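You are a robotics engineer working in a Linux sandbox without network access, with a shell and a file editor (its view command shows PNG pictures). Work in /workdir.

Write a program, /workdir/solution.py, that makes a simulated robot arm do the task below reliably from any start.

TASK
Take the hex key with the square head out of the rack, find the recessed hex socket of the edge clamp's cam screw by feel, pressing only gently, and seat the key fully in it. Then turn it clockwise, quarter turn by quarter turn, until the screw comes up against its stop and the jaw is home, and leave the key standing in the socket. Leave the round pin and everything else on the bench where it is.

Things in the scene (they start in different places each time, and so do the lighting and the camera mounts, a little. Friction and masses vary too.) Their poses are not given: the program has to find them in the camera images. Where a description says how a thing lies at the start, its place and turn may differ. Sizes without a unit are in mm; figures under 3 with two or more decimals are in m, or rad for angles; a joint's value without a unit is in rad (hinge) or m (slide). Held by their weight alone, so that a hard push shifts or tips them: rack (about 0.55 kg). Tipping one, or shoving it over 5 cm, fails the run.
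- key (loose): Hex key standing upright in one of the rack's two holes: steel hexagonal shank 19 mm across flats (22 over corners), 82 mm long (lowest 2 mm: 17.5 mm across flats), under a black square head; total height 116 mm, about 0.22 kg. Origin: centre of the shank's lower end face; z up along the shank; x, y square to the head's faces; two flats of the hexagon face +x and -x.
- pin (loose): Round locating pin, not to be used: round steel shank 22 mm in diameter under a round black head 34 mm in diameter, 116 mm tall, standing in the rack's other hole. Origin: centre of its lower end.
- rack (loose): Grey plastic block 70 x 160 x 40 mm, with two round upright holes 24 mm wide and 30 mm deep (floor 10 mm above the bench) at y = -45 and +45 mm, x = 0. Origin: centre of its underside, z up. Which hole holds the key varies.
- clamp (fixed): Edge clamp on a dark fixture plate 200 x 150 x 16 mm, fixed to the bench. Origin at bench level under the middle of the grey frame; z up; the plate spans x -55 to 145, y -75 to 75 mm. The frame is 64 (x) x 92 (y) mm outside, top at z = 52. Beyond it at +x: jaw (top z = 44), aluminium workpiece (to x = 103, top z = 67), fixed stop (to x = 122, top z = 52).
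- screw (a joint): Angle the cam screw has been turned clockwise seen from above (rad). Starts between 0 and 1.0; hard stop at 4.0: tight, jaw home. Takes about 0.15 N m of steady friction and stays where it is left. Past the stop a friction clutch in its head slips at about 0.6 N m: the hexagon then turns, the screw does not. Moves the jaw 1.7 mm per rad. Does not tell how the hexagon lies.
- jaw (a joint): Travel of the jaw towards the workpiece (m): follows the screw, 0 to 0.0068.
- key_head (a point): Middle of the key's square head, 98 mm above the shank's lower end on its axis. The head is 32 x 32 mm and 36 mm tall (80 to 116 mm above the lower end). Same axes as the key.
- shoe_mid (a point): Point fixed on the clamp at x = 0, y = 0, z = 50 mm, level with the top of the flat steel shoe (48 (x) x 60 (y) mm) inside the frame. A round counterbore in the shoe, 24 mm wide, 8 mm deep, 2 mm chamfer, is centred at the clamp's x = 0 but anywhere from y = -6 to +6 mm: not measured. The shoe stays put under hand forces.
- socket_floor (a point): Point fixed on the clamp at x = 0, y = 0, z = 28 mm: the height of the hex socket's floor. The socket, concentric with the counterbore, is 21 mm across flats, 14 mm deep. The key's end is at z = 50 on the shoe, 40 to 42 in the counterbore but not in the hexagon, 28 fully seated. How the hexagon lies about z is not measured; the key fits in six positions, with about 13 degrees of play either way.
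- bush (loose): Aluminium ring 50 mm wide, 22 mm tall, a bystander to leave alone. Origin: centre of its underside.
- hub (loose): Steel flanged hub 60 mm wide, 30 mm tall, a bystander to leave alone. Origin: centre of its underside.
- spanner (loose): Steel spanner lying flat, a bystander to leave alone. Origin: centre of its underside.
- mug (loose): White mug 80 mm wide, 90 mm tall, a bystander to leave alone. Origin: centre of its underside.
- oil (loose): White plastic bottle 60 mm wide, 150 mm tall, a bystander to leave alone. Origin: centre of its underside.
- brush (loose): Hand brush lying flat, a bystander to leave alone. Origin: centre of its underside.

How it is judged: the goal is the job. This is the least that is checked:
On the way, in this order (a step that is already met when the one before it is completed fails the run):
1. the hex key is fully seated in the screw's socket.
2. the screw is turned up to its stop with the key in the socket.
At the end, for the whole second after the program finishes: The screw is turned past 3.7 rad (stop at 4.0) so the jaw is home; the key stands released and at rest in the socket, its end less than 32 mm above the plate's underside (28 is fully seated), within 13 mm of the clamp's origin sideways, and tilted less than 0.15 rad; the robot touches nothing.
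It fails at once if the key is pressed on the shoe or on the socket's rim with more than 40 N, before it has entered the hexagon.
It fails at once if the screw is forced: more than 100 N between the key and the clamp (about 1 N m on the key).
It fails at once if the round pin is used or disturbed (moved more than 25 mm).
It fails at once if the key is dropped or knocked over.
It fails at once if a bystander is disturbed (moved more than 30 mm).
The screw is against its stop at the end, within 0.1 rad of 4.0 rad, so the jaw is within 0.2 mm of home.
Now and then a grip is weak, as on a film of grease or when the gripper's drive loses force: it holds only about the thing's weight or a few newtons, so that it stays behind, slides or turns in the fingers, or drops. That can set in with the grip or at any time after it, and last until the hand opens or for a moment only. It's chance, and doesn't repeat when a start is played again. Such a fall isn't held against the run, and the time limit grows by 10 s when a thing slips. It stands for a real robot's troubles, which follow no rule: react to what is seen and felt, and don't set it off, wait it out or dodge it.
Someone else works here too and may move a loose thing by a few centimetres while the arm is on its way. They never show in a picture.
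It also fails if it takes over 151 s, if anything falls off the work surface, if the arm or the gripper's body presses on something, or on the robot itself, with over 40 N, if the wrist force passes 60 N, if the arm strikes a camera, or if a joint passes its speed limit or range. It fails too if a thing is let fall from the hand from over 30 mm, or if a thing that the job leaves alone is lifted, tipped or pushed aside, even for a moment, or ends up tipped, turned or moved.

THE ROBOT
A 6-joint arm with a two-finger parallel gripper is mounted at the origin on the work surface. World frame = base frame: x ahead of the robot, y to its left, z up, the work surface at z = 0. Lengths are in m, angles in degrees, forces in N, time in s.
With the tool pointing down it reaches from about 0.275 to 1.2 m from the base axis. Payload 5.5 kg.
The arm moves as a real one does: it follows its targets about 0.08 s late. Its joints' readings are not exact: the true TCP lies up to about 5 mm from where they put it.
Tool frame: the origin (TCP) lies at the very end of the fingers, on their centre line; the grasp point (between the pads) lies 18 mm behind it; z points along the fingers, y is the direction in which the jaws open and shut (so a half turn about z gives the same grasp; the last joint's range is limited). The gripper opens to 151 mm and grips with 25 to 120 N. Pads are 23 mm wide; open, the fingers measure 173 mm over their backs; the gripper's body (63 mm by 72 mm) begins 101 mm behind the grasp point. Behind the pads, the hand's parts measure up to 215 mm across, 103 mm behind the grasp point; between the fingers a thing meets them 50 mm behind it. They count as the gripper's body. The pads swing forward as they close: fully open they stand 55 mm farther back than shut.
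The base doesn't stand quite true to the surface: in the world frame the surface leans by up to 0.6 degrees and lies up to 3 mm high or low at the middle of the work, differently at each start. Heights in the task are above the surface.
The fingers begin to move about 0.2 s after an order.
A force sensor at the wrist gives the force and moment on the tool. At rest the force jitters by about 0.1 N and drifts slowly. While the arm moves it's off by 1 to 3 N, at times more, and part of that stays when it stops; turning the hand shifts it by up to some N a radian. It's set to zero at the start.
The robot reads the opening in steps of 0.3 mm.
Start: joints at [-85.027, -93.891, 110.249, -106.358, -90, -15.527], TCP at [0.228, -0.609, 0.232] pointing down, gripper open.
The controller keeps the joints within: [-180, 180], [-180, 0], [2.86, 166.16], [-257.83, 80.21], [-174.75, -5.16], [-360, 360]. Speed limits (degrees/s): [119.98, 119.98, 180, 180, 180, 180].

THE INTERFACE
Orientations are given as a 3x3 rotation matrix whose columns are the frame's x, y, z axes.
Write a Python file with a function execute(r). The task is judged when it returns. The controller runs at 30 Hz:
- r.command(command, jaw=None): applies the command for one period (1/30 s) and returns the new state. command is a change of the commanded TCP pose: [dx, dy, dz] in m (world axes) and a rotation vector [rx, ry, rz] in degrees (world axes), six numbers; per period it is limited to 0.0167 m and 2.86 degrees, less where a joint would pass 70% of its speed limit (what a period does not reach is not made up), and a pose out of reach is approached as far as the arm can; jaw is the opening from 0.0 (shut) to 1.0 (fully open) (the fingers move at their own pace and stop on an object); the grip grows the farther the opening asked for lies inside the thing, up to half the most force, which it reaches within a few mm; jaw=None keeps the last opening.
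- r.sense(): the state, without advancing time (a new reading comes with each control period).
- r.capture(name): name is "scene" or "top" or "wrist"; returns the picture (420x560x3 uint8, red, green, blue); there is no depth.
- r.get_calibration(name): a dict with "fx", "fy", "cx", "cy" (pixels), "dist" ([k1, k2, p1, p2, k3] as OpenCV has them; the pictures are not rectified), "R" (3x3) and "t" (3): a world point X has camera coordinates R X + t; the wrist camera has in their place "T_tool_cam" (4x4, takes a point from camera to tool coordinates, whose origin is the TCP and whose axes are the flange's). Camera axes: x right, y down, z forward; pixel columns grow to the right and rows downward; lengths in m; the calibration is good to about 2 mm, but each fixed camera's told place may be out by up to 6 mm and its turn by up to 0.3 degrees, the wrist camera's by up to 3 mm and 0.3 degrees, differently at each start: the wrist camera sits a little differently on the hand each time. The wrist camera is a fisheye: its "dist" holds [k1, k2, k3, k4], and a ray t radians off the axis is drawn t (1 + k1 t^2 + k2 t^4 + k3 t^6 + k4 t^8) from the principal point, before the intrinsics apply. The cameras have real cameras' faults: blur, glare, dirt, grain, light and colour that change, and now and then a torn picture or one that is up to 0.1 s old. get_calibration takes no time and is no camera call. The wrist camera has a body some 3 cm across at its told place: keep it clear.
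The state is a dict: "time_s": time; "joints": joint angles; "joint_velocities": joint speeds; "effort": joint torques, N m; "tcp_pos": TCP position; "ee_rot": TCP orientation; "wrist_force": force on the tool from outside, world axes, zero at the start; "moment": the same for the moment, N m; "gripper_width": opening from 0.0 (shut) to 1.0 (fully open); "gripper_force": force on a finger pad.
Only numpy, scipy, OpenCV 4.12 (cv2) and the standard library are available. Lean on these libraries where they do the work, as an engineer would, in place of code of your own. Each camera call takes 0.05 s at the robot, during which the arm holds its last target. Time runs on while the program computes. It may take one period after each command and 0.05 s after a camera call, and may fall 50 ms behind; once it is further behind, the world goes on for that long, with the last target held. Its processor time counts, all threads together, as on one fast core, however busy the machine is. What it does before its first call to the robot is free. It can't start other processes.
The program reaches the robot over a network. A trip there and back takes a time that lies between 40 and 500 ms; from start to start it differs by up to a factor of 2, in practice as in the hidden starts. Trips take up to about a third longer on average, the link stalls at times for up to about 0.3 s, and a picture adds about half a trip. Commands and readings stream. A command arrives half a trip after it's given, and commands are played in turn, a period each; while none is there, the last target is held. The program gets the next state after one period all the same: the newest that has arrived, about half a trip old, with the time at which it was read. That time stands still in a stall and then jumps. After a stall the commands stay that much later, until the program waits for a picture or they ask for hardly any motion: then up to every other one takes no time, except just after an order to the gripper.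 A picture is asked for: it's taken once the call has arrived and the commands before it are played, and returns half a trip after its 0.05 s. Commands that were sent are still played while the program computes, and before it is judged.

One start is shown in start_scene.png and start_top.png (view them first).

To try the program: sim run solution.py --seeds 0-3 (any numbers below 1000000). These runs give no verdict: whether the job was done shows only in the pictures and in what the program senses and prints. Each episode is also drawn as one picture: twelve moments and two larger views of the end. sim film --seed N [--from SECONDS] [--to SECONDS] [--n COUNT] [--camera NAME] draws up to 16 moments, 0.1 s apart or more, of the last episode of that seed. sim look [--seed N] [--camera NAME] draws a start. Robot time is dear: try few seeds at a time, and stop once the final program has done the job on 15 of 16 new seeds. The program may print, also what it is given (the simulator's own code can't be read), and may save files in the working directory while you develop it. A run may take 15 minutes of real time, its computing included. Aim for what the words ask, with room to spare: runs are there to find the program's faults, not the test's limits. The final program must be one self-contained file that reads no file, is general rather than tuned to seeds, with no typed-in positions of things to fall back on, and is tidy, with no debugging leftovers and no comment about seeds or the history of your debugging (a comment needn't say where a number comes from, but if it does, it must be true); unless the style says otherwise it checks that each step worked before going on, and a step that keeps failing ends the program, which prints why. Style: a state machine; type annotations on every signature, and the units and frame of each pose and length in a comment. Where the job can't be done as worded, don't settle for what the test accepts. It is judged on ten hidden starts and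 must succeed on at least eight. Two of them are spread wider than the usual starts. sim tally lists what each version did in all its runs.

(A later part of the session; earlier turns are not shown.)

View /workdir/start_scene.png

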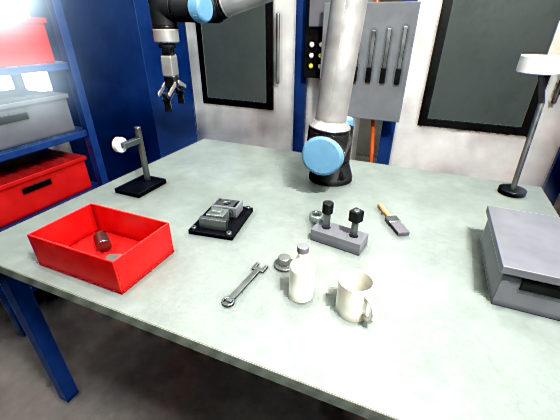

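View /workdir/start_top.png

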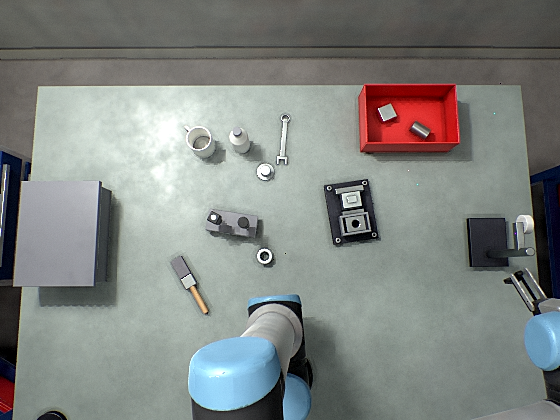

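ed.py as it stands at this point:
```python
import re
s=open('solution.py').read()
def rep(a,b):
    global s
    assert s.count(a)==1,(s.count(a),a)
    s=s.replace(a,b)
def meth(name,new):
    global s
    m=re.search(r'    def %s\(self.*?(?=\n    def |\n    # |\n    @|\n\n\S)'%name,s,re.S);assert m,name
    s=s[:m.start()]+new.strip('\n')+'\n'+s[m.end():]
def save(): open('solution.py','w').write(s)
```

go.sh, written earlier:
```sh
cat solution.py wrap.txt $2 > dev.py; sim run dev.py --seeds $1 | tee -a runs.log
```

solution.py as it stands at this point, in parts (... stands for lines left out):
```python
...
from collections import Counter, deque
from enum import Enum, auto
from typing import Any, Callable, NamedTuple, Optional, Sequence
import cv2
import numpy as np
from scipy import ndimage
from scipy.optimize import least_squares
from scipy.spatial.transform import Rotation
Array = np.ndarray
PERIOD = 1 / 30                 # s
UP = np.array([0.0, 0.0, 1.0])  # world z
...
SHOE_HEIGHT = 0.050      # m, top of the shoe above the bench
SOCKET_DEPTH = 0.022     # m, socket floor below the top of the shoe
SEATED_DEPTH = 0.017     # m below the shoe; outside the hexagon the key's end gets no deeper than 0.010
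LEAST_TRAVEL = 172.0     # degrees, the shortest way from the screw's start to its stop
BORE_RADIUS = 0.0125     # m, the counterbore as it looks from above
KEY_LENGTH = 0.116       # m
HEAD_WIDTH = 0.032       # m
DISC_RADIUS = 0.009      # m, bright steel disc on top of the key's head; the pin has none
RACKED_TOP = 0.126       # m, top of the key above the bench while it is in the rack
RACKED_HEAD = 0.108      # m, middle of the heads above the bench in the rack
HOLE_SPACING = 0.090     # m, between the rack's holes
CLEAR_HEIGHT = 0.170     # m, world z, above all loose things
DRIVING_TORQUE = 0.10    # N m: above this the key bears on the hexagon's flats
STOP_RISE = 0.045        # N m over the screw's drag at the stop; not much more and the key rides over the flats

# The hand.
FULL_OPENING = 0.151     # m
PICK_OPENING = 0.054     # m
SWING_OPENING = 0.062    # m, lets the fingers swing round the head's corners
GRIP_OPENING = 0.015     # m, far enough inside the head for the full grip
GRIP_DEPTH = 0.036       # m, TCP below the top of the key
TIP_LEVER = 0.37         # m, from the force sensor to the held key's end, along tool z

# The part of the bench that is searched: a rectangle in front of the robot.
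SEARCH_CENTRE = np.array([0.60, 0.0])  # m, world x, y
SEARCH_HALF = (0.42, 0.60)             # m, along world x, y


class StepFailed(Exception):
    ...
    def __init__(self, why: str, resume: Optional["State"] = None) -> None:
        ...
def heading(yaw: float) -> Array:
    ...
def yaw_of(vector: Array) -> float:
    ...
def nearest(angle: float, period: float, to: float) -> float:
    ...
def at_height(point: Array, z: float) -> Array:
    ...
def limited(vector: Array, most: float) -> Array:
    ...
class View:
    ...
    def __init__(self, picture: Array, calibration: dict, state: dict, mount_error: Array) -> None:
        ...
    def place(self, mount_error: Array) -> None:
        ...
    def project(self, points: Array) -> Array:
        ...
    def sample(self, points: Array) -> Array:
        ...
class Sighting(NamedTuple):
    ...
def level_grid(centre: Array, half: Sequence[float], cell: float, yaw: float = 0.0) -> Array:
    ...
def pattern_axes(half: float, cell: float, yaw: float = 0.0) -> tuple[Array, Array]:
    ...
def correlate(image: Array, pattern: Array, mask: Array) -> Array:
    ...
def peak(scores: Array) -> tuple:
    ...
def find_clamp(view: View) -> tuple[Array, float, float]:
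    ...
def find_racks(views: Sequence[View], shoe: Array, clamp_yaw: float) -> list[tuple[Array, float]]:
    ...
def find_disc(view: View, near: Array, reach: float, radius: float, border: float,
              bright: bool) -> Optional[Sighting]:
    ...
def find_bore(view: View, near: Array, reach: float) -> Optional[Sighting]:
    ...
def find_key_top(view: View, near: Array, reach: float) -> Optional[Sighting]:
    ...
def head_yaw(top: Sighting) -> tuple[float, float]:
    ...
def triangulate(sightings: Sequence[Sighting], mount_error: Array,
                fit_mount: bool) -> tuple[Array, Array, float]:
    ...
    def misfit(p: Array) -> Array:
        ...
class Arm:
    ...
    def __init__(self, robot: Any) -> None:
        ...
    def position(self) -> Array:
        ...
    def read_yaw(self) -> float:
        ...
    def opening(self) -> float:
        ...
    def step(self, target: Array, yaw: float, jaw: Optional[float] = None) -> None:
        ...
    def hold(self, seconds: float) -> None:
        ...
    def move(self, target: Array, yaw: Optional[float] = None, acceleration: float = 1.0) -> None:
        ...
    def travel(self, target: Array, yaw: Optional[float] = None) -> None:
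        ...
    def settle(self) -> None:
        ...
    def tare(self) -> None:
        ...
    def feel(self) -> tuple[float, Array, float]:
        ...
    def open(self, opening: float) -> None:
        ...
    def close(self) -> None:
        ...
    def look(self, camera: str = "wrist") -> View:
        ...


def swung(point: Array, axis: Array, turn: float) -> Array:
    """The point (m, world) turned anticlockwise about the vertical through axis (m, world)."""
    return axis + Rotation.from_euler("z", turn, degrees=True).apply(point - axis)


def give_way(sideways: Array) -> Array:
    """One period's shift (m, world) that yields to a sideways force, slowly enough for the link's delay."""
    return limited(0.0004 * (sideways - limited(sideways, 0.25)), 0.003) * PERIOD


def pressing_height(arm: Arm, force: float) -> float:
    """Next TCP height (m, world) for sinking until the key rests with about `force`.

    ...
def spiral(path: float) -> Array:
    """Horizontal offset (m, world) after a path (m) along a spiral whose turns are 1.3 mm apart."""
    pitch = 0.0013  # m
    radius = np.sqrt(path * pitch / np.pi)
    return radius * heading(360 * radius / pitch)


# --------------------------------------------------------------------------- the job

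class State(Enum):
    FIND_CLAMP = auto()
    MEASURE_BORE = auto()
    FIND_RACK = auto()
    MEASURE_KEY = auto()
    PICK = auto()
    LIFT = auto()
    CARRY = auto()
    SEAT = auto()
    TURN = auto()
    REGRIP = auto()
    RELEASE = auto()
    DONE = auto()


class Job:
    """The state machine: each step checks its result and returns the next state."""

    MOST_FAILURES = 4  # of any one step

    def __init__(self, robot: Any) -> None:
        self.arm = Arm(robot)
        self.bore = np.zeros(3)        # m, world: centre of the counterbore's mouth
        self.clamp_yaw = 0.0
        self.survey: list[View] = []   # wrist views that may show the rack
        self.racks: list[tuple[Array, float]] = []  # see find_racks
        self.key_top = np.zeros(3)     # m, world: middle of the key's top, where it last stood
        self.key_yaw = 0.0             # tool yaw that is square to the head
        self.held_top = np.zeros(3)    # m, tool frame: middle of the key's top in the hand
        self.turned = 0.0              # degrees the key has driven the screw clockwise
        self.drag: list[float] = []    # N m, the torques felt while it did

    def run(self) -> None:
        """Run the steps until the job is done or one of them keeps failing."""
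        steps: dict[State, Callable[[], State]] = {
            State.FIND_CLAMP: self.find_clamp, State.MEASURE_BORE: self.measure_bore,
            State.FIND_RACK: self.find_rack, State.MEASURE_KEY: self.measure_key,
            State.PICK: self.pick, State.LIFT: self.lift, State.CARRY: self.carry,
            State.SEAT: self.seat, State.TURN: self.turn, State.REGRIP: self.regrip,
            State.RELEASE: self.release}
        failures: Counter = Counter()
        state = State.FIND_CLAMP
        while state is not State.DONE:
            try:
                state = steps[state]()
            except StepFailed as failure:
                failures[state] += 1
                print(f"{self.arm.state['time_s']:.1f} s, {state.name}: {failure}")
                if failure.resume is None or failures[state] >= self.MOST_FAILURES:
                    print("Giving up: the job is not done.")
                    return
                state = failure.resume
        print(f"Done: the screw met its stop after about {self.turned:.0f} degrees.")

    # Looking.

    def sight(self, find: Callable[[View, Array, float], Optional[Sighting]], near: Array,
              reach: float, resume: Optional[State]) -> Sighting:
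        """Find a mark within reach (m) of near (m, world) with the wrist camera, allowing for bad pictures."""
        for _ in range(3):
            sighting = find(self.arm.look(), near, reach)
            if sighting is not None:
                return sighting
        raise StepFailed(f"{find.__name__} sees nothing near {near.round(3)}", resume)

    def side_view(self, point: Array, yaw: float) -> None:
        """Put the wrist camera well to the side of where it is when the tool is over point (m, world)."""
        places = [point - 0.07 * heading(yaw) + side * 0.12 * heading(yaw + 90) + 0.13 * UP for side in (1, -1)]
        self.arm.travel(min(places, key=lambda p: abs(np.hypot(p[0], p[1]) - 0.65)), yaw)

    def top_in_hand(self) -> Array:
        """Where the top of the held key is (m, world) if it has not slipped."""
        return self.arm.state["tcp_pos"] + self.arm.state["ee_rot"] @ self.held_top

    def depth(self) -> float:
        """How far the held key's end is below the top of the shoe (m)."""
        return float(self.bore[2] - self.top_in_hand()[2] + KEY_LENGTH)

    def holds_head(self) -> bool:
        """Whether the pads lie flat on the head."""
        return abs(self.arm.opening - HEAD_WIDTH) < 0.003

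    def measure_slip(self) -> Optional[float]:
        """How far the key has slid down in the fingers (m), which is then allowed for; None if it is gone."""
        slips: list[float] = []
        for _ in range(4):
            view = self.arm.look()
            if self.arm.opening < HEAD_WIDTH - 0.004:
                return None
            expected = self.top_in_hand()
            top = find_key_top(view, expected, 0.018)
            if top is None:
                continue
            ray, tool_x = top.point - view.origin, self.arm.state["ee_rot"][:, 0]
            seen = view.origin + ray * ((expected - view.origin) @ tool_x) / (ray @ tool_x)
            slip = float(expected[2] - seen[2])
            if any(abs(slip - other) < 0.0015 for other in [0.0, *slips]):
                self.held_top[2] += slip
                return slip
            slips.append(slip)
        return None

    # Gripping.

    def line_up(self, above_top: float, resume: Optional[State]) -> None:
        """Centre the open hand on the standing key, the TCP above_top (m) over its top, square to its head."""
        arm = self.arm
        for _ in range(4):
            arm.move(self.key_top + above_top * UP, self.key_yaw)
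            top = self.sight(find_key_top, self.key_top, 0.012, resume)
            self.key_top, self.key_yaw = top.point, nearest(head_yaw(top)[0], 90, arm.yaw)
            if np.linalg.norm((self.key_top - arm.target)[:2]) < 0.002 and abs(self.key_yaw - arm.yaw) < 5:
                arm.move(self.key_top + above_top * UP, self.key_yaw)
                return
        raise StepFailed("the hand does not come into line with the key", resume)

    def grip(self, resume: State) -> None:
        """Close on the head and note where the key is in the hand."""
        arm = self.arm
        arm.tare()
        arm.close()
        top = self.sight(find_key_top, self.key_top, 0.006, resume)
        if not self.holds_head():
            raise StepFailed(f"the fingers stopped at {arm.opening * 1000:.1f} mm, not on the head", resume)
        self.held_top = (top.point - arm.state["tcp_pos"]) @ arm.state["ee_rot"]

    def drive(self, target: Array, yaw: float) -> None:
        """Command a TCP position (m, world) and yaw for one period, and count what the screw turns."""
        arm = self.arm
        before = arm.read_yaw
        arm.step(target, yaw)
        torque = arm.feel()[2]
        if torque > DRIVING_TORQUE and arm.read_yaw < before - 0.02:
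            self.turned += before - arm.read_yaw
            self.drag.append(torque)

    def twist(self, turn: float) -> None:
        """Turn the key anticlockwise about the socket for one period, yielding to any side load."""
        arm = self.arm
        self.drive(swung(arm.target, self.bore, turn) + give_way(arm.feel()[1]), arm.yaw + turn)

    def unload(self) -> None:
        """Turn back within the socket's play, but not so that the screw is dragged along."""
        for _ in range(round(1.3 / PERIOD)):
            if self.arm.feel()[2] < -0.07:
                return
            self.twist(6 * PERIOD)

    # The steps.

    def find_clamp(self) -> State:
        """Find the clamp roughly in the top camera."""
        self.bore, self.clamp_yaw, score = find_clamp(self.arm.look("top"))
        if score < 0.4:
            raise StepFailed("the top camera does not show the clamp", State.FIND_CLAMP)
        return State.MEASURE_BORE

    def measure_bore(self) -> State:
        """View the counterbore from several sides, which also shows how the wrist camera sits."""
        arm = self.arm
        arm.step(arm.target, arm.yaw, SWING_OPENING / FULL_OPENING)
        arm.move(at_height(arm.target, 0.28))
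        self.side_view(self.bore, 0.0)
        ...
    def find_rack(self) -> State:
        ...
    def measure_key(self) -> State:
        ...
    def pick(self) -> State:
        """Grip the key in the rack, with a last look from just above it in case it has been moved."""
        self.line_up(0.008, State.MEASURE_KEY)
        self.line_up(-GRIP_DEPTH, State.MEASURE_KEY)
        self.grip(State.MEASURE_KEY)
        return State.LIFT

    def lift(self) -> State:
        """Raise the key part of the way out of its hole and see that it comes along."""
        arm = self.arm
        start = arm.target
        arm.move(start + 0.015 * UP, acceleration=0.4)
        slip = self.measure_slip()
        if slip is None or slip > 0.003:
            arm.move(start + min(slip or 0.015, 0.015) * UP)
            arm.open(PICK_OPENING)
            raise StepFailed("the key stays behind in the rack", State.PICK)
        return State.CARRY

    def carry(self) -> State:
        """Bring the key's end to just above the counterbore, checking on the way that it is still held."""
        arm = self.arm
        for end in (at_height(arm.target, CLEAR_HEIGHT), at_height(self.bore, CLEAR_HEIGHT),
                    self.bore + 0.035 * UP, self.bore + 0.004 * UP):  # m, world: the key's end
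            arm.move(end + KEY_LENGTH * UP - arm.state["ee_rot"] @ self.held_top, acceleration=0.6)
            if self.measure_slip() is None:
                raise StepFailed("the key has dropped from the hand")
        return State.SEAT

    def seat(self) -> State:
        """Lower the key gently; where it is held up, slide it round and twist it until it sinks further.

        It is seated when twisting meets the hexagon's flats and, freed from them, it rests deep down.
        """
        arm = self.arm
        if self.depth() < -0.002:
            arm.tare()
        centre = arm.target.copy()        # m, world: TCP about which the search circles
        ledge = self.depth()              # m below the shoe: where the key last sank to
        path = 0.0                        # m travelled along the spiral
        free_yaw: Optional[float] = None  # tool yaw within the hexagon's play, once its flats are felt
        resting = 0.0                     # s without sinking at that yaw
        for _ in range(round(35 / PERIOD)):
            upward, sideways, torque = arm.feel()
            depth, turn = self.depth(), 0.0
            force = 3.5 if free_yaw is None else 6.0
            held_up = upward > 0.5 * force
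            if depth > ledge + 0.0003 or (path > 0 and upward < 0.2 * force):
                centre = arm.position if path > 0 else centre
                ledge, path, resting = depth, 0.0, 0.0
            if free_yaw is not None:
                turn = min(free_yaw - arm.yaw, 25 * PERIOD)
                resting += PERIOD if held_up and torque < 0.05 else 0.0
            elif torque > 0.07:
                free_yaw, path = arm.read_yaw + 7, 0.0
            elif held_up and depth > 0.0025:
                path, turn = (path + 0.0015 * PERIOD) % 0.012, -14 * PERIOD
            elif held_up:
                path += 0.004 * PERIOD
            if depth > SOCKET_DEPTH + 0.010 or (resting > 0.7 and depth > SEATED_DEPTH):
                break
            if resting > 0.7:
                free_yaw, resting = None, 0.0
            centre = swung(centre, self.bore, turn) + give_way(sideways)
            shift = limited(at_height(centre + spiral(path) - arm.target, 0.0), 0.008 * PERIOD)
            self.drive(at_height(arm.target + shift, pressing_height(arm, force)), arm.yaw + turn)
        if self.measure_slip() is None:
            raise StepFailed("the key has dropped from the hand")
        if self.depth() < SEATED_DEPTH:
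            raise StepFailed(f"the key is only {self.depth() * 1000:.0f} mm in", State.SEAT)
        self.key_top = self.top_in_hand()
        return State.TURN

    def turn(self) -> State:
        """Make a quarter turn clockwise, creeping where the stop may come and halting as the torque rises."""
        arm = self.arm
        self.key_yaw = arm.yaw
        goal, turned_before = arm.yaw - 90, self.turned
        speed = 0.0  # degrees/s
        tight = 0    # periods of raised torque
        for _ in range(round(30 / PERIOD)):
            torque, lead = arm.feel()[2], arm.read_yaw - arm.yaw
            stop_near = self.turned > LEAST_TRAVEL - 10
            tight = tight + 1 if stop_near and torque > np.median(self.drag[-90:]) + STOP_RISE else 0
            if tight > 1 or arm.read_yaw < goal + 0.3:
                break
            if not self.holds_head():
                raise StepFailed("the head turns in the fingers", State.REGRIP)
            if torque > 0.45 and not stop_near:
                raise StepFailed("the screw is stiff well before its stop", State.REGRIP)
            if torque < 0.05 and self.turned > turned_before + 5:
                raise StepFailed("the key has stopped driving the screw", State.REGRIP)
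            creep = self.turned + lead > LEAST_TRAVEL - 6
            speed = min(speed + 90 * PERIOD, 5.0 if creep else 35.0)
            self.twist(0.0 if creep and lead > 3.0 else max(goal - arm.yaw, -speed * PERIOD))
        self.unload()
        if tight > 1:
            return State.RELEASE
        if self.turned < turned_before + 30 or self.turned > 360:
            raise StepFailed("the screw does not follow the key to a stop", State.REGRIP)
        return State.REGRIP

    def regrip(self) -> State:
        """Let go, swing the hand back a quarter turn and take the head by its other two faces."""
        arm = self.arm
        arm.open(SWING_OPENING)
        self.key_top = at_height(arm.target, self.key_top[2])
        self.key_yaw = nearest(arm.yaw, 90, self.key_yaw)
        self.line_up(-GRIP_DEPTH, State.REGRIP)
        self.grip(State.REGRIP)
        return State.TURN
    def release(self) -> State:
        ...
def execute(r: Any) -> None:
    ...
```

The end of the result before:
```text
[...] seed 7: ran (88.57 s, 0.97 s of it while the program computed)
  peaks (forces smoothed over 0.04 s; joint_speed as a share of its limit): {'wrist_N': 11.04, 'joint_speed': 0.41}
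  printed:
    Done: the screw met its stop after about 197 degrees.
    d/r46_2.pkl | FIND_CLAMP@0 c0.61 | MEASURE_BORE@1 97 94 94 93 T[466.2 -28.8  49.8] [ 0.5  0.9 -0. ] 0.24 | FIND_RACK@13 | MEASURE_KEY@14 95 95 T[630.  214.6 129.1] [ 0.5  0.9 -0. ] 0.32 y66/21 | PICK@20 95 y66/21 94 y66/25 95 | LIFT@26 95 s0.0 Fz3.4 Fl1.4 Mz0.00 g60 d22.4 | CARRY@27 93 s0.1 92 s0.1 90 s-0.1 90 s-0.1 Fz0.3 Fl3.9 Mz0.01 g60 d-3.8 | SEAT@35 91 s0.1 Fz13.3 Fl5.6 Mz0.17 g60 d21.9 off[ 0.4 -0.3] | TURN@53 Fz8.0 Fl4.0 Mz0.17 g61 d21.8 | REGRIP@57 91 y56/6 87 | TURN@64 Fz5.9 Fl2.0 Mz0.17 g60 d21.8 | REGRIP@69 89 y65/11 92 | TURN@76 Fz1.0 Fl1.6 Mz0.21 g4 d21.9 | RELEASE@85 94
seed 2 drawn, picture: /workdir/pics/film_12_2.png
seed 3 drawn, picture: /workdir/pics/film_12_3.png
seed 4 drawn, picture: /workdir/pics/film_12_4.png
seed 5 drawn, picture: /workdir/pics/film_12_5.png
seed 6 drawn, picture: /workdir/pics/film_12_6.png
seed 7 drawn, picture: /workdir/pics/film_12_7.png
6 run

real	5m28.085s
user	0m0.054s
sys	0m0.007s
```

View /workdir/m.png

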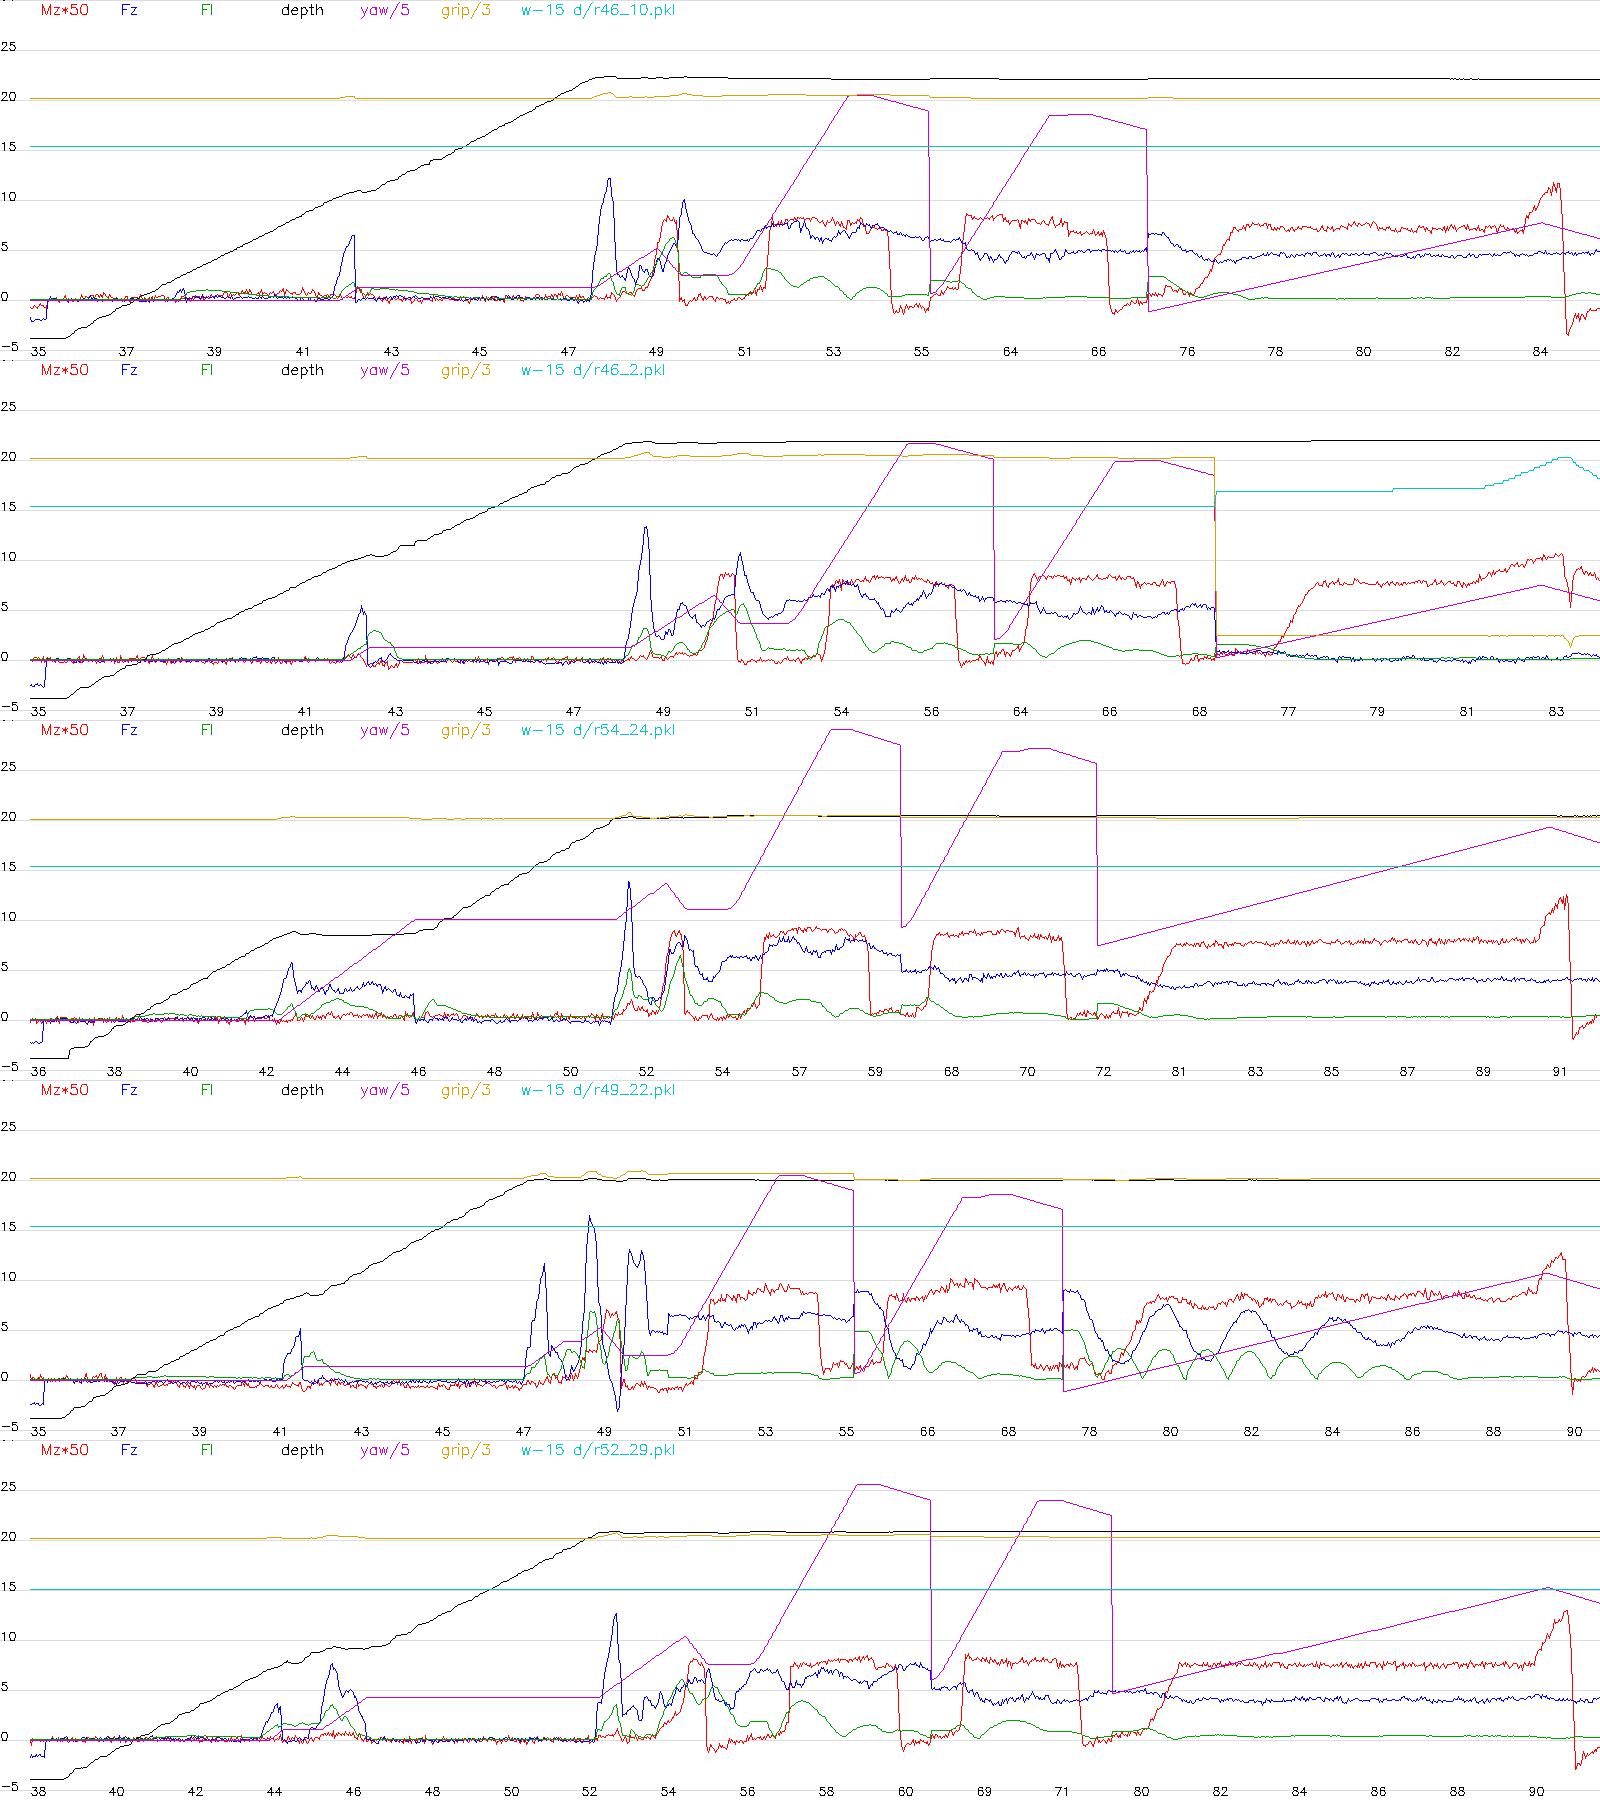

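```bash
cd /workdir; cat > jaw.py <<'E'
import sys,pickle
from solution import *
T=[]
for f in sys.argv[1:]:
    V,L=pickle.load(open(f,'rb'));b=L[-1][6];me=V[-1][3]
    _,cy,_=find_clamp(View(*V[0][:3],me))
    W=[(v[4],View(*v[:3],me)) for v in V if v[5]=='wrist']
    last=W[-1][1];first=min([v for t,v in W if t=='measure_bore'],key=lambda v:np.linalg.norm(v.origin-last.origin))
    im=np.hstack([v.sample(level_grid(b-.006*UP+.02*heading(cy),(.07,.06),.0005,cy))[::-1,::-1] for v in (first,last)]).clip(0,255).astype(np.uint8)
    cv2.putText(im,f,(3,14),0,.5,255);T.append(im)
    z=L[-1][3]['tcp_pos'][2]-.08+GRIP_DEPTH;t=find_key_top(last,at_height(b,z),.025)
    g=[(round(l[3]['time_s'],1),l[0],round(l[3]['gripper_force'])) for l in L if l[0] in('lift','carry','seat','turn') and l[3]['gripper_force']<55]
    c=[l for l in L if l[0]=='carry'];l=max(c,key=lambda l:np.linalg.norm((l[3]['moment']-l[4][3:])[:2]))
    print(f,'top off',t and ((t.point-b)[:2]*1e3).round(1),'weak',g[::max(1,len(g)//6)],'carry peak at',l[3]['tcp_pos'].round(3))
while len(T)%3: T.append(T[0]*0)
cv2.imwrite('m.png',np.vstack([np.hstack(T[i:i+3]) for i in range(0,len(T),3)]))
E
python3 jaw.py d/r*.pkl
```

View /workdir/m.png

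```text
d/r46_10.pkl top off [ 4.1 -1.4] weak [] carry peak at [0.48  0.089 0.25 ]
d/r46_2.pkl top off [ 2.  -3.3] weak [(76.0, 'turn', 7), (77.4, 'turn', 7), (78.9, 'turn', 7), (80.2, 'turn', 7), (81.7, 'turn', 7), (83.2, 'turn', 7)] carry peak at [0.514 0.043 0.25 ]
d/r49_22.pkl top off [ 5.6 -1.7] weak [] carry peak at [0.389 0.158 0.25 ]
d/r51_12.pkl top off [ 2.1 -4.2] weak [(82.4, 'turn', 34), (84.0, 'turn', 34), (85.5, 'turn', 34), (87.0, 'turn', 34), (88.6, 'turn', 34), (90.1, 'turn', 34), (91.6, 'turn', 34)] carry peak at [0.51  0.091 0.25 ]
d/r52_29.pkl top off [ 1.6 -4.2] weak [] carry peak at [0.515 0.128 0.25 ]
d/r54_24.pkl top off [ 3.6 -1.8] weak [] carry peak at [0.595 0.095 0.25 ]
```

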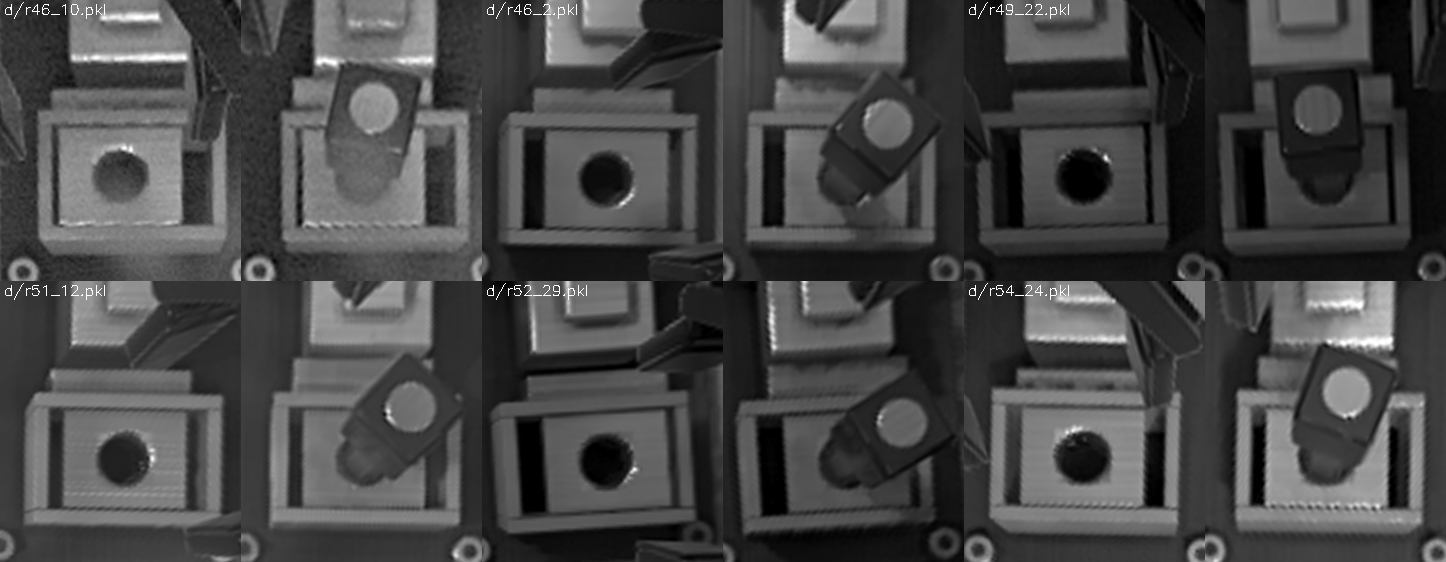

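```bash
cd /workdir; sed -i "s/z=L\[-1\]\[3\]/z=V[-1][2]/" jaw.py; python3 jaw.py d/r*.pkl | cut -c1-36
cat > e2.py <<'E'
from ed import *
rep('''TIP_LEVER =''','''FIRM_GRIP = 45.0         # N on a pad; a sound grip gives 60
TIP_LEVER =''')
rep('''UP = np''','''LAST_START = 142.0              # s: after this there is only time to let go
UP = np''')
rep('''def give_way(sideways: Array) -> Array:
    """One period's shift (m, world) that yields to a sideways force, slowly enough for the link's delay."""
    return limited(0.0004 * (sideways - limited(sideways, 0.25)), 0.003) * PERIOD''','''def give_way(sideways: Array, in_hexagon: bool) -> Array:
    """One period's shift (m, world) that yields to a sideways force, slowly enough for the link's delay."""
    gain = 0.00018 if in_hexagon else 0.00035  # m/s per N; the hexagon holds the key more stiffly
    return limited(gain * (sideways - limited(sideways, 0.25)), 0.003) * PERIOD''')
rep("give_way(arm.feel()[1])","give_way(arm.feel()[1], True)")
meth('holds_head','''
    def holds_firmly(self) -> bool:
        """Whether the pads lie flat on the head and press on it properly."""
        return abs(self.arm.opening - HEAD_WIDTH) < 0.003 and self.arm.state["gripper_force"] > FIRM_GRIP

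    def grip_report(self) -> str:
        """The grip, in words."""
        return f"{self.arm.state['gripper_force']:.0f} N at {self.arm.opening * 1000:.1f} mm"
''')
rep('''        if not self.holds_head():
            raise StepFailed(f"the fingers stopped at {arm.opening * 1000:.1f} mm, not on the head", resume)''','''        if not self.holds_firmly():
            raise StepFailed(f"the grip is poor: {self.grip_report()}", resume)''')
rep('''        self.line_up(0.008, State.MEASURE_KEY)
''','''        self.arm.open(PICK_OPENING)
        self.line_up(0.008, State.MEASURE_KEY)
''')
rep("self.grip(State.MEASURE_KEY)","self.grip(State.PICK)")
meth('lift','''
    def lift(self) -> State:
        """Raise the key part of the way out of its hole and see that it comes along."""
        arm = self.arm
        start, rise = arm.target, 0.015  # m, world
        arm.move(start + rise * UP, acceleration=0.4)
        slip = self.measure_slip()
        if slip is None or slip > 0.002 or not self.holds_firmly():
            arm.move(start + (rise if slip is None else np.clip(slip + 0.001, 0.001, rise)) * UP)
            raise StepFailed(f"the key is not held fast: {self.grip_report()}", State.PICK)
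        return State.CARRY
''')
meth('carry','''
    def carry(self) -> State:
        """Bring the key's end to just above the counterbore, allowing for any slip on the way."""
        self.move_key(at_height(self.top_in_hand(), CLEAR_HEIGHT))
        if self.arm.opening > HEAD_WIDTH - 0.004:
            self.move_key(at_height(self.bore, CLEAR_HEIGHT))
            self.move_key(self.bore + (GRIP_DEPTH + 0.004) * UP)
        if self.measure_slip() is None:
            raise StepFailed("the key has dropped from the hand; looking for it in the rack", State.MEASURE_KEY)
        self.move_key(self.bore + 0.004 * UP)
        return State.SEAT
''')
rep('''    def drive(''','''    def move_key(self, end: Array) -> None:
        """Bring the held key's lower end to a point (m, world) without jolting it."""
        self.arm.move(end + KEY_LENGTH * UP - self.arm.state["ee_rot"] @ self.held_top, acceleration=0.6)

    def drive(''')
rep("    # Gripping.\n","    # Handling the key.\n")
rep('''    # The steps.
''','''    def feel_way_down(self) -> bool:
        """Lower the key gently; where it is held up, slide it round and twist it until it sinks further.

        True if twisting has met the hexagon's flats and the key, freed from them, sinks no further.
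        """
        arm = self.arm
        centre = arm.target.copy()        # m, world: TCP about which the search circles
        ledge = self.depth()              # m below the shoe: where the key last sank to
        path = 0.0                        # m travelled along the spiral
        free_yaw: Optional[float] = None  # tool yaw within the hexagon's play, once its flats are felt
        resting = searching = 0.0         # s
        for _ in range(round(40 / PERIOD)):
            upward, sideways, torque = arm.feel()
            depth, turn = self.depth(), 0.0
            force = 3.5 if free_yaw is None else 6.0
            if not self.holds_firmly():
                force = 2.6  # little more than the key's weight, which needs no grip
            held_up = upward > 0.5 * force
            if depth > ledge + 0.0003 or (path > 0 and upward < 0.2 * force):
                centre = arm.position if path > 0 else centre
                ledge, path, resting = depth, 0.0, 0.0
            if free_yaw is not None:
                turn = min(free_yaw - arm.yaw, 25 * PERIOD)
                resting += PERIOD if held_up and torque < 0.05 else 0.0
            elif torque > 0.07:
                free_yaw, path = arm.read_yaw + 7, 0.0
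            elif held_up:
                searching += PERIOD
                if depth > 0.0025:
                    path, turn = (path + 0.0015 * PERIOD) % 0.012, -14 * PERIOD
                else:
                    path += 0.004 * PERIOD
            if resting > 0.7 or searching > 12 or depth > SOCKET_DEPTH + 0.008:
                break
            centre = swung(centre, self.bore, turn) + give_way(sideways, depth > SEATED_DEPTH)
            shift = limited(at_height(centre + spiral(path) - arm.target, 0.0), 0.008 * PERIOD)
            self.drive(at_height(arm.target + shift, pressing_height(arm, force)), arm.yaw + turn)
        return resting > 0.7

    def withdraw(self) -> None:
        """Let go of the seated key and raise the hand clear of it."""
        self.arm.open(SWING_OPENING)
        self.arm.move(self.arm.target + 0.08 * UP)

    # The steps.
''')
meth('seat','''
    def seat(self) -> State:
        """Feel the key into the socket, and see that it is the key that went down and not just the hand."""
        arm = self.arm
        if self.depth() < -0.002:
            arm.tare()
        at_rest = self.feel_way_down()
        if self.measure_slip() is None:
            raise StepFailed("the key has dropped from the hand")
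        if self.depth() < SEATED_DEPTH:
            why = f"the key is only {self.depth() * 1000:.0f} mm in"
            if not at_rest:
                arm.move(arm.target + 0.001 * UP)
                arm.move(swung(arm.target, self.bore, self.key_yaw - arm.yaw), self.key_yaw)
            raise StepFailed(why, State.SEAT)
        self.key_top = self.top_in_hand()
        unslipped = abs(self.held_top[2] + GRIP_DEPTH) < 0.004
        return State.TURN if at_rest and unslipped and self.holds_firmly() else State.REGRIP
''')
meth('turn','''
    def turn(self) -> State:
        """Make a quarter turn clockwise, creeping where the stop may come and halting as the torque rises."""
        arm = self.arm
        self.key_yaw = arm.yaw
        goal, turned_before = arm.yaw - 90, self.turned
        speed = 0.0  # degrees/s
        tight = 0    # periods of raised torque
        for _ in range(round(30 / PERIOD)):
            torque, lead = arm.feel()[2], arm.read_yaw - arm.yaw
            if not self.holds_firmly():
                raise StepFailed(f"the grip has weakened: {self.grip_report()}", State.REGRIP)
            if torque < 0.05 and self.turned > turned_before + 5 and arm.state["joint_velocities"][5] > 3:
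                raise StepFailed("the key has stopped driving the screw", State.REGRIP)
            if self.turned > LEAST_TRAVEL - 10:
                threshold = float(np.median(self.drag[-90:])) + STOP_RISE
                tight = tight + 1 if torque > threshold else 0
                if tight > 1:
                    if self.unload() < threshold + 0.015:
                        raise StepFailed("the torque rose too little for the stop", State.REGRIP)
                    return State.RELEASE
            elif torque > 0.45:
                raise StepFailed("the screw is stiff well before its stop", State.REGRIP)
            if arm.read_yaw < goal + 0.3 or arm.state["time_s"] > LAST_START:
                break
            creep = self.turned + lead > LEAST_TRAVEL - 6
            speed = min(speed + 90 * PERIOD, 5.0 if creep else 35.0)
            self.twist(0.0 if creep and lead > 3.0 else max(goal - arm.yaw, -speed * PERIOD))
        self.unload()
        if self.turned < turned_before + 30 or self.turned > 360:
            raise StepFailed("the screw has not followed the key to a stop", State.REGRIP)
        return State.REGRIP
''')
meth('unload','''
    def unload(self) -> float:
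        """Turn back within the socket's play, not dragging the screw; returns the highest torque felt."""
        torques = []
        for _ in range(round(1.0 / PERIOD)):
            torques.append(self.arm.feel()[2])
            if torques[-1] < -0.07:
                break
            self.twist(6 * PERIOD)
        return max(torques)
''')
rep('''        arm = self.arm
        arm.open(SWING_OPENING)
        arm.move(arm.target + 0.08 * UP)
        top =''','''        self.withdraw()
        top =''')
rep('''            try:
                state = steps''','''            try:
                if self.arm.state["time_s"] > LAST_START and state is not State.RELEASE:
                    raise StepFailed("time is up")
                state = steps''')
rep('''                    print("Giving up: the job is not done.")
''','''                    print("Giving up: the job is not done.")
                    if state in (State.TURN, State.REGRIP):
                        self.withdraw()
''')
rep("MOST_FAILURES = 4","MOST_FAILURES = 5")
save()
E
python3 e2.py; mkdir -p old; mv d/r*.pkl old; time sh go.sh 8-13
```

```text
d/r46_10.pkl top off [ 1.7 -0.8] wea
d/r46_2.pkl top off [-0.  -0.9] weak
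d/r49_22.pkl top off [ 0.  -1.4] wea
d/r51_12.pkl top off [ 0.4 -1.5] wea
d/r52_29.pkl top off [-1.1 -0.3] wea
d/r54_24.pkl top off [1.  0.1] weak 
seed 8: ran (89.51 s, 1.12 s of it while the program computed)
  peaks (forces smoothed over 0.04 s; joint_speed as a share of its limit): {'wrist_N': 10.31, 'joint_speed': 0.41}
  printed:
    Done: the screw met its stop after about 219 degrees.
    d/r49_3.pkl | FIND_CLAMP@0 c0.71 | MEASURE_BORE@1 94 94 96 97 T[494.8 -39.7  49.2] [ 0.5  0.8 -0.1] 0.13 | FIND_RACK@13 | MEASURE_KEY@14 94 97 T[509.2 185.4 125.2] [ 0.5  0.8 -0.1] 0.27 y20/11 | PICK@20 96 y20/11 95 y20/12 95 | LIFT@26 94 s0.0 Fz3.6 Fl1.3 Mz0.01 g60 d25.7 | CARRY@27 92 s0.2 Fz-1.3 Fl0.7 Mz0.01 g60 d-34.4 | SEAT@32 89 s-0.4 Fz12.2 Fl4.2 Mz0.16 g60 d21.7 off[-1.3 -0.9] | TURN@51 Fz8.1 Fl1.7 Mz0.18 g61 d21.6 | REGRIP@55 94 y82/8 91 | TURN@62 Fz6.2 Fl2.2 Mz0.18 g60 d21.6 | REGRIP@67 95 y88/9 92 | TURN@74 Fz6.5 Fl2.3 Mz0.24 g60 d21.6 | RELEASE@86 95
seed 9: ran (89.33 s, 1.24 s of it while the program computed)
  peaks (forces smoothed over 0.04 s; joint_speed as a share of its limit): {'wrist_N': 9.33, 'joint_speed': 0.41}
  printed:
    Done: the screw met its stop after about 191 degrees.
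    d/r45_10.pkl | FIND_CLAMP@0 c0.62 | MEASURE_BORE@1 96 94 96 96 T[ 454.4 -100.3   49.1] [-0.5 -0.6 -0.1] 0.22 | FIND_RACK@13 | MEASURE_KEY@14 96 94 T[625.8  58.3 124.9] [-0.5 -0.6 -0.1] 0.09 y81/9 | PICK@19 95 y81/15 95 y81/21 93 | LIFT@26 93 s0.0 Fz3.7 Fl1.2 Mz0.01 g60 d25.8 | CARRY@27 91 s0.1 Fz-0.3 Fl0.8 Mz0.01 g60 d-37.0 | SEAT@32 91 s-0.0 Fz10.8 Fl8.0 Mz0.18 g60 d20.5 off[-0.8 -0.8] | TURN@55 Fz7.0 Fl4.2 Mz0.19 g61 d20.5 | REGRIP@59 91 y30/10 93 y30/13 90 | TURN@67 Fz7.8 Fl3.2 Mz0.18 g60 d20.5 | REGRIP@71 93 y40/10 91 | TURN@78 Fz6.9 Fl1.9 Mz0.25 g59 d20.5 | RELEASE@85 94
seed 10: ran (106.65 s, 1.13 s of it while the program computed)
  peaks (forces smoothed over 0.04 s; joint_speed as a share of its limit): {'wrist_N': 10.72, 'joint_speed': 0.41}
  printed:
    Done: the screw met its stop after about 234 degrees.
    d/r49_25.pkl | FIND_CLAMP@0 c0.54 | MEASURE_BORE@1 97 95 96 94 T[ 491.9 -254.3   48. ] [ 1.5  2.5 -0.3] 0.19 | FIND_RACK@13 | MEASURE_KEY@14 96 95 T[515.5 170.  125.5] [ 1.5  2.5 -0.3] 0.22 y9/9 | PICK@21 94 y9/12 96 y9/11 94 | LIFT@28 93 s0.0 Fz3.2 Fl1.3 Mz0.01 g60 d24.0 | CARRY@30 92 s-0.0 Fz-0.1 Fl1.7 Mz0.01 g60 d-39.6 | SEAT@35 90 s-0.0 Fz12.8 Fl6.5 Mz0.18 g60 d22.0 off[-1.2 -1.3] | TURN@59 Fz7.8 Fl3.4 Mz0.20 g61 d21.9 | REGRIP@63 92 y53/6 92 y53/9 91 | TURN@72 Fz5.9 Fl2.3 Mz0.19 g61 d21.9 | REGRIP@77 94 y60/8 94 y61/9 91 | TURN@86 Fz5.8 Fl1.5 Mz0.27 g61 d21.9 | RELEASE@102 97
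seed 11: ran (92.6 s, 1.15 s of it while the program computed)
  peaks (forces smoothed over 0.04 s; joint_speed as a share of its limit): {'wrist_N': 12.85, 'joint_speed': 0.42}
  printed:
    Done: the screw met its stop after about 189 degrees.
    d/r36_25.pkl | FIND_CLAMP@0 c0.51 | MEASURE_BORE@1 97 97 93 95 T[ 363.4 -254.5   46.4] [ 1.8 -0.5 -0.6] 0.11 | FIND_RACK@13 | MEASURE_KEY@14 96 96 T[471.9 222.  121. ] [ 1.8 -0.5 -0.6] 0.17 y69/7 | PICK@21 95 y68/15 95 y69/11 91 | LIFT@28 91 s0.1 Fz3.5 Fl1.4 Mz0.01 g60 d27.1 | CARRY@30 91 s0.3 Fz-1.0 Fl0.6 Mz0.01 g60 d-38.9 | SEAT@36 91 s-0.1 Fz15.2 Fl7.2 Mz0.18 g60 d22.6 off[-1.5  0.4] | TURN@58 Fz10.3 Fl4.7 Mz0.18 g61 d22.6 | REGRIP@63 92 y37/9 91 | TURN@70 Fz6.2 Fl1.9 Mz0.18 g60 d22.6 | REGRIP@75 90 y44/8 89 | TURN@83 Fz5.8 Fl1.8 Mz0.25 g60 d22.6 | RELEASE@88 92
seed 12: ran (110.17 s, 1.19 s of it while the program computed)
  peaks (forces smoothed over 0.04 s; joint_speed as a share of its limit): {'wrist_N': 12.83, 'joint_speed': 0.41}
  printed:
    71.7 s, REGRIP: the grip is poor: 5 N at 31.9 mm
    Done: the screw met its stop after about 228 degrees.
    d/r51_13.pkl | FIND_CLAMP@0 c0.52 | MEASURE_BORE@1 96 93 94 96 T[ 511.8 -130.2   52. ] [-0.6  0.9  0.3] 0.13 | FIND_RACK@13 | MEASURE_KEY@15 96 95 T[345.  323.8 124.8] [-0.6  0.9  0.3] 0.33 y57/8 | PICK@23 94 y57/9 94 y58/11 94 | LIFT@30 94 s0.0 Fz4.8 Fl1.0 Mz-0.00 g60 d28.9 | CARRY@32 87 s0.2 Fz3.1 Fl0.5 Mz0.02 g60 d-39.6 | SEAT@38 94 s-0.4 Fz14.5 Fl5.5 Mz0.18 g60 d21.9 off[0.1 1. ] | TURN@60 Fz8.7 Fl4.1 Mz0.20 g61 d21.9 | REGRIP@64 88 y49/14 93 | REGRIP@72 92 y50/14 92 | TURN@78 Fz6.9 Fl2.5 Mz0.18 g60 d21.9 | REGRIP@83 91 y55/14 87 | TURN@91 Fz6.4 Fl2.1 Mz0.26 g61 d21.9 | RELEASE@106 95
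seed 13: ran (98.89 s, 1.1 s of it while the program computed)
  peaks (forces smoothed over 0.04 s; joint_speed as a share of its limit): {'wrist_N': 13.09, 'joint_speed': 0.41}
  printed:
    Done: the screw met its stop after about 189 degrees.
    d/r65_9.pkl | FIND_CLAMP@0 c0.57 | MEASURE_BORE@1 97 95 96 95 T[653.2 -91.2  48.3] [-0.  -0.9 -0.3] 0.14 | FIND_RACK@14 | MEASURE_KEY@15 95 94 T[505.8 306.9 126.6] [-0.  -0.9 -0.3] 0.05 y70/7 | PICK@22 90 y71/7 91 y70/13 91 | LIFT@29 90 s0.1 Fz3.8 Fl1.2 Mz0.01 g60 d23.4 | CARRY@31 89 s0.0 Fz-1.5 Fl0.7 Mz0.01 g60 d-39.5 | SEAT@36 95 s-0.0 Fz14.7 Fl7.4 Mz0.16 g60 d21.7 off[-1.4 -0.8] | TURN@61 Fz7.3 Fl2.3 Mz0.17 g61 d21.7 | REGRIP@65 93 y16/12 96 y14/16 95 | TURN@74 Fz8.3 Fl4.3 Mz0.18 g59 d21.7 | REGRIP@80 95 y23/8 96 y23/11 95 | TURN@89 Fz6.6 Fl2.9 Mz0.24 g61 d21.7 | RELEASE@95 95
seed 8 drawn, picture: /workdir/pics/film_18_8.png
seed 9 drawn, picture: /workdir/pics/film_18_9.png
seed 10 drawn, picture: /workdir/pics/film_18_10.png
seed 11 drawn, picture: /workdir/pics/film_18_11.png
seed 12 drawn, picture: /workdir/pics/film_18_12.png
seed 13 drawn, picture: /workdir/pics/film_18_13.png
6 run

real	6m25.821s
user	0m0.043s
sys	0m0.024s
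```

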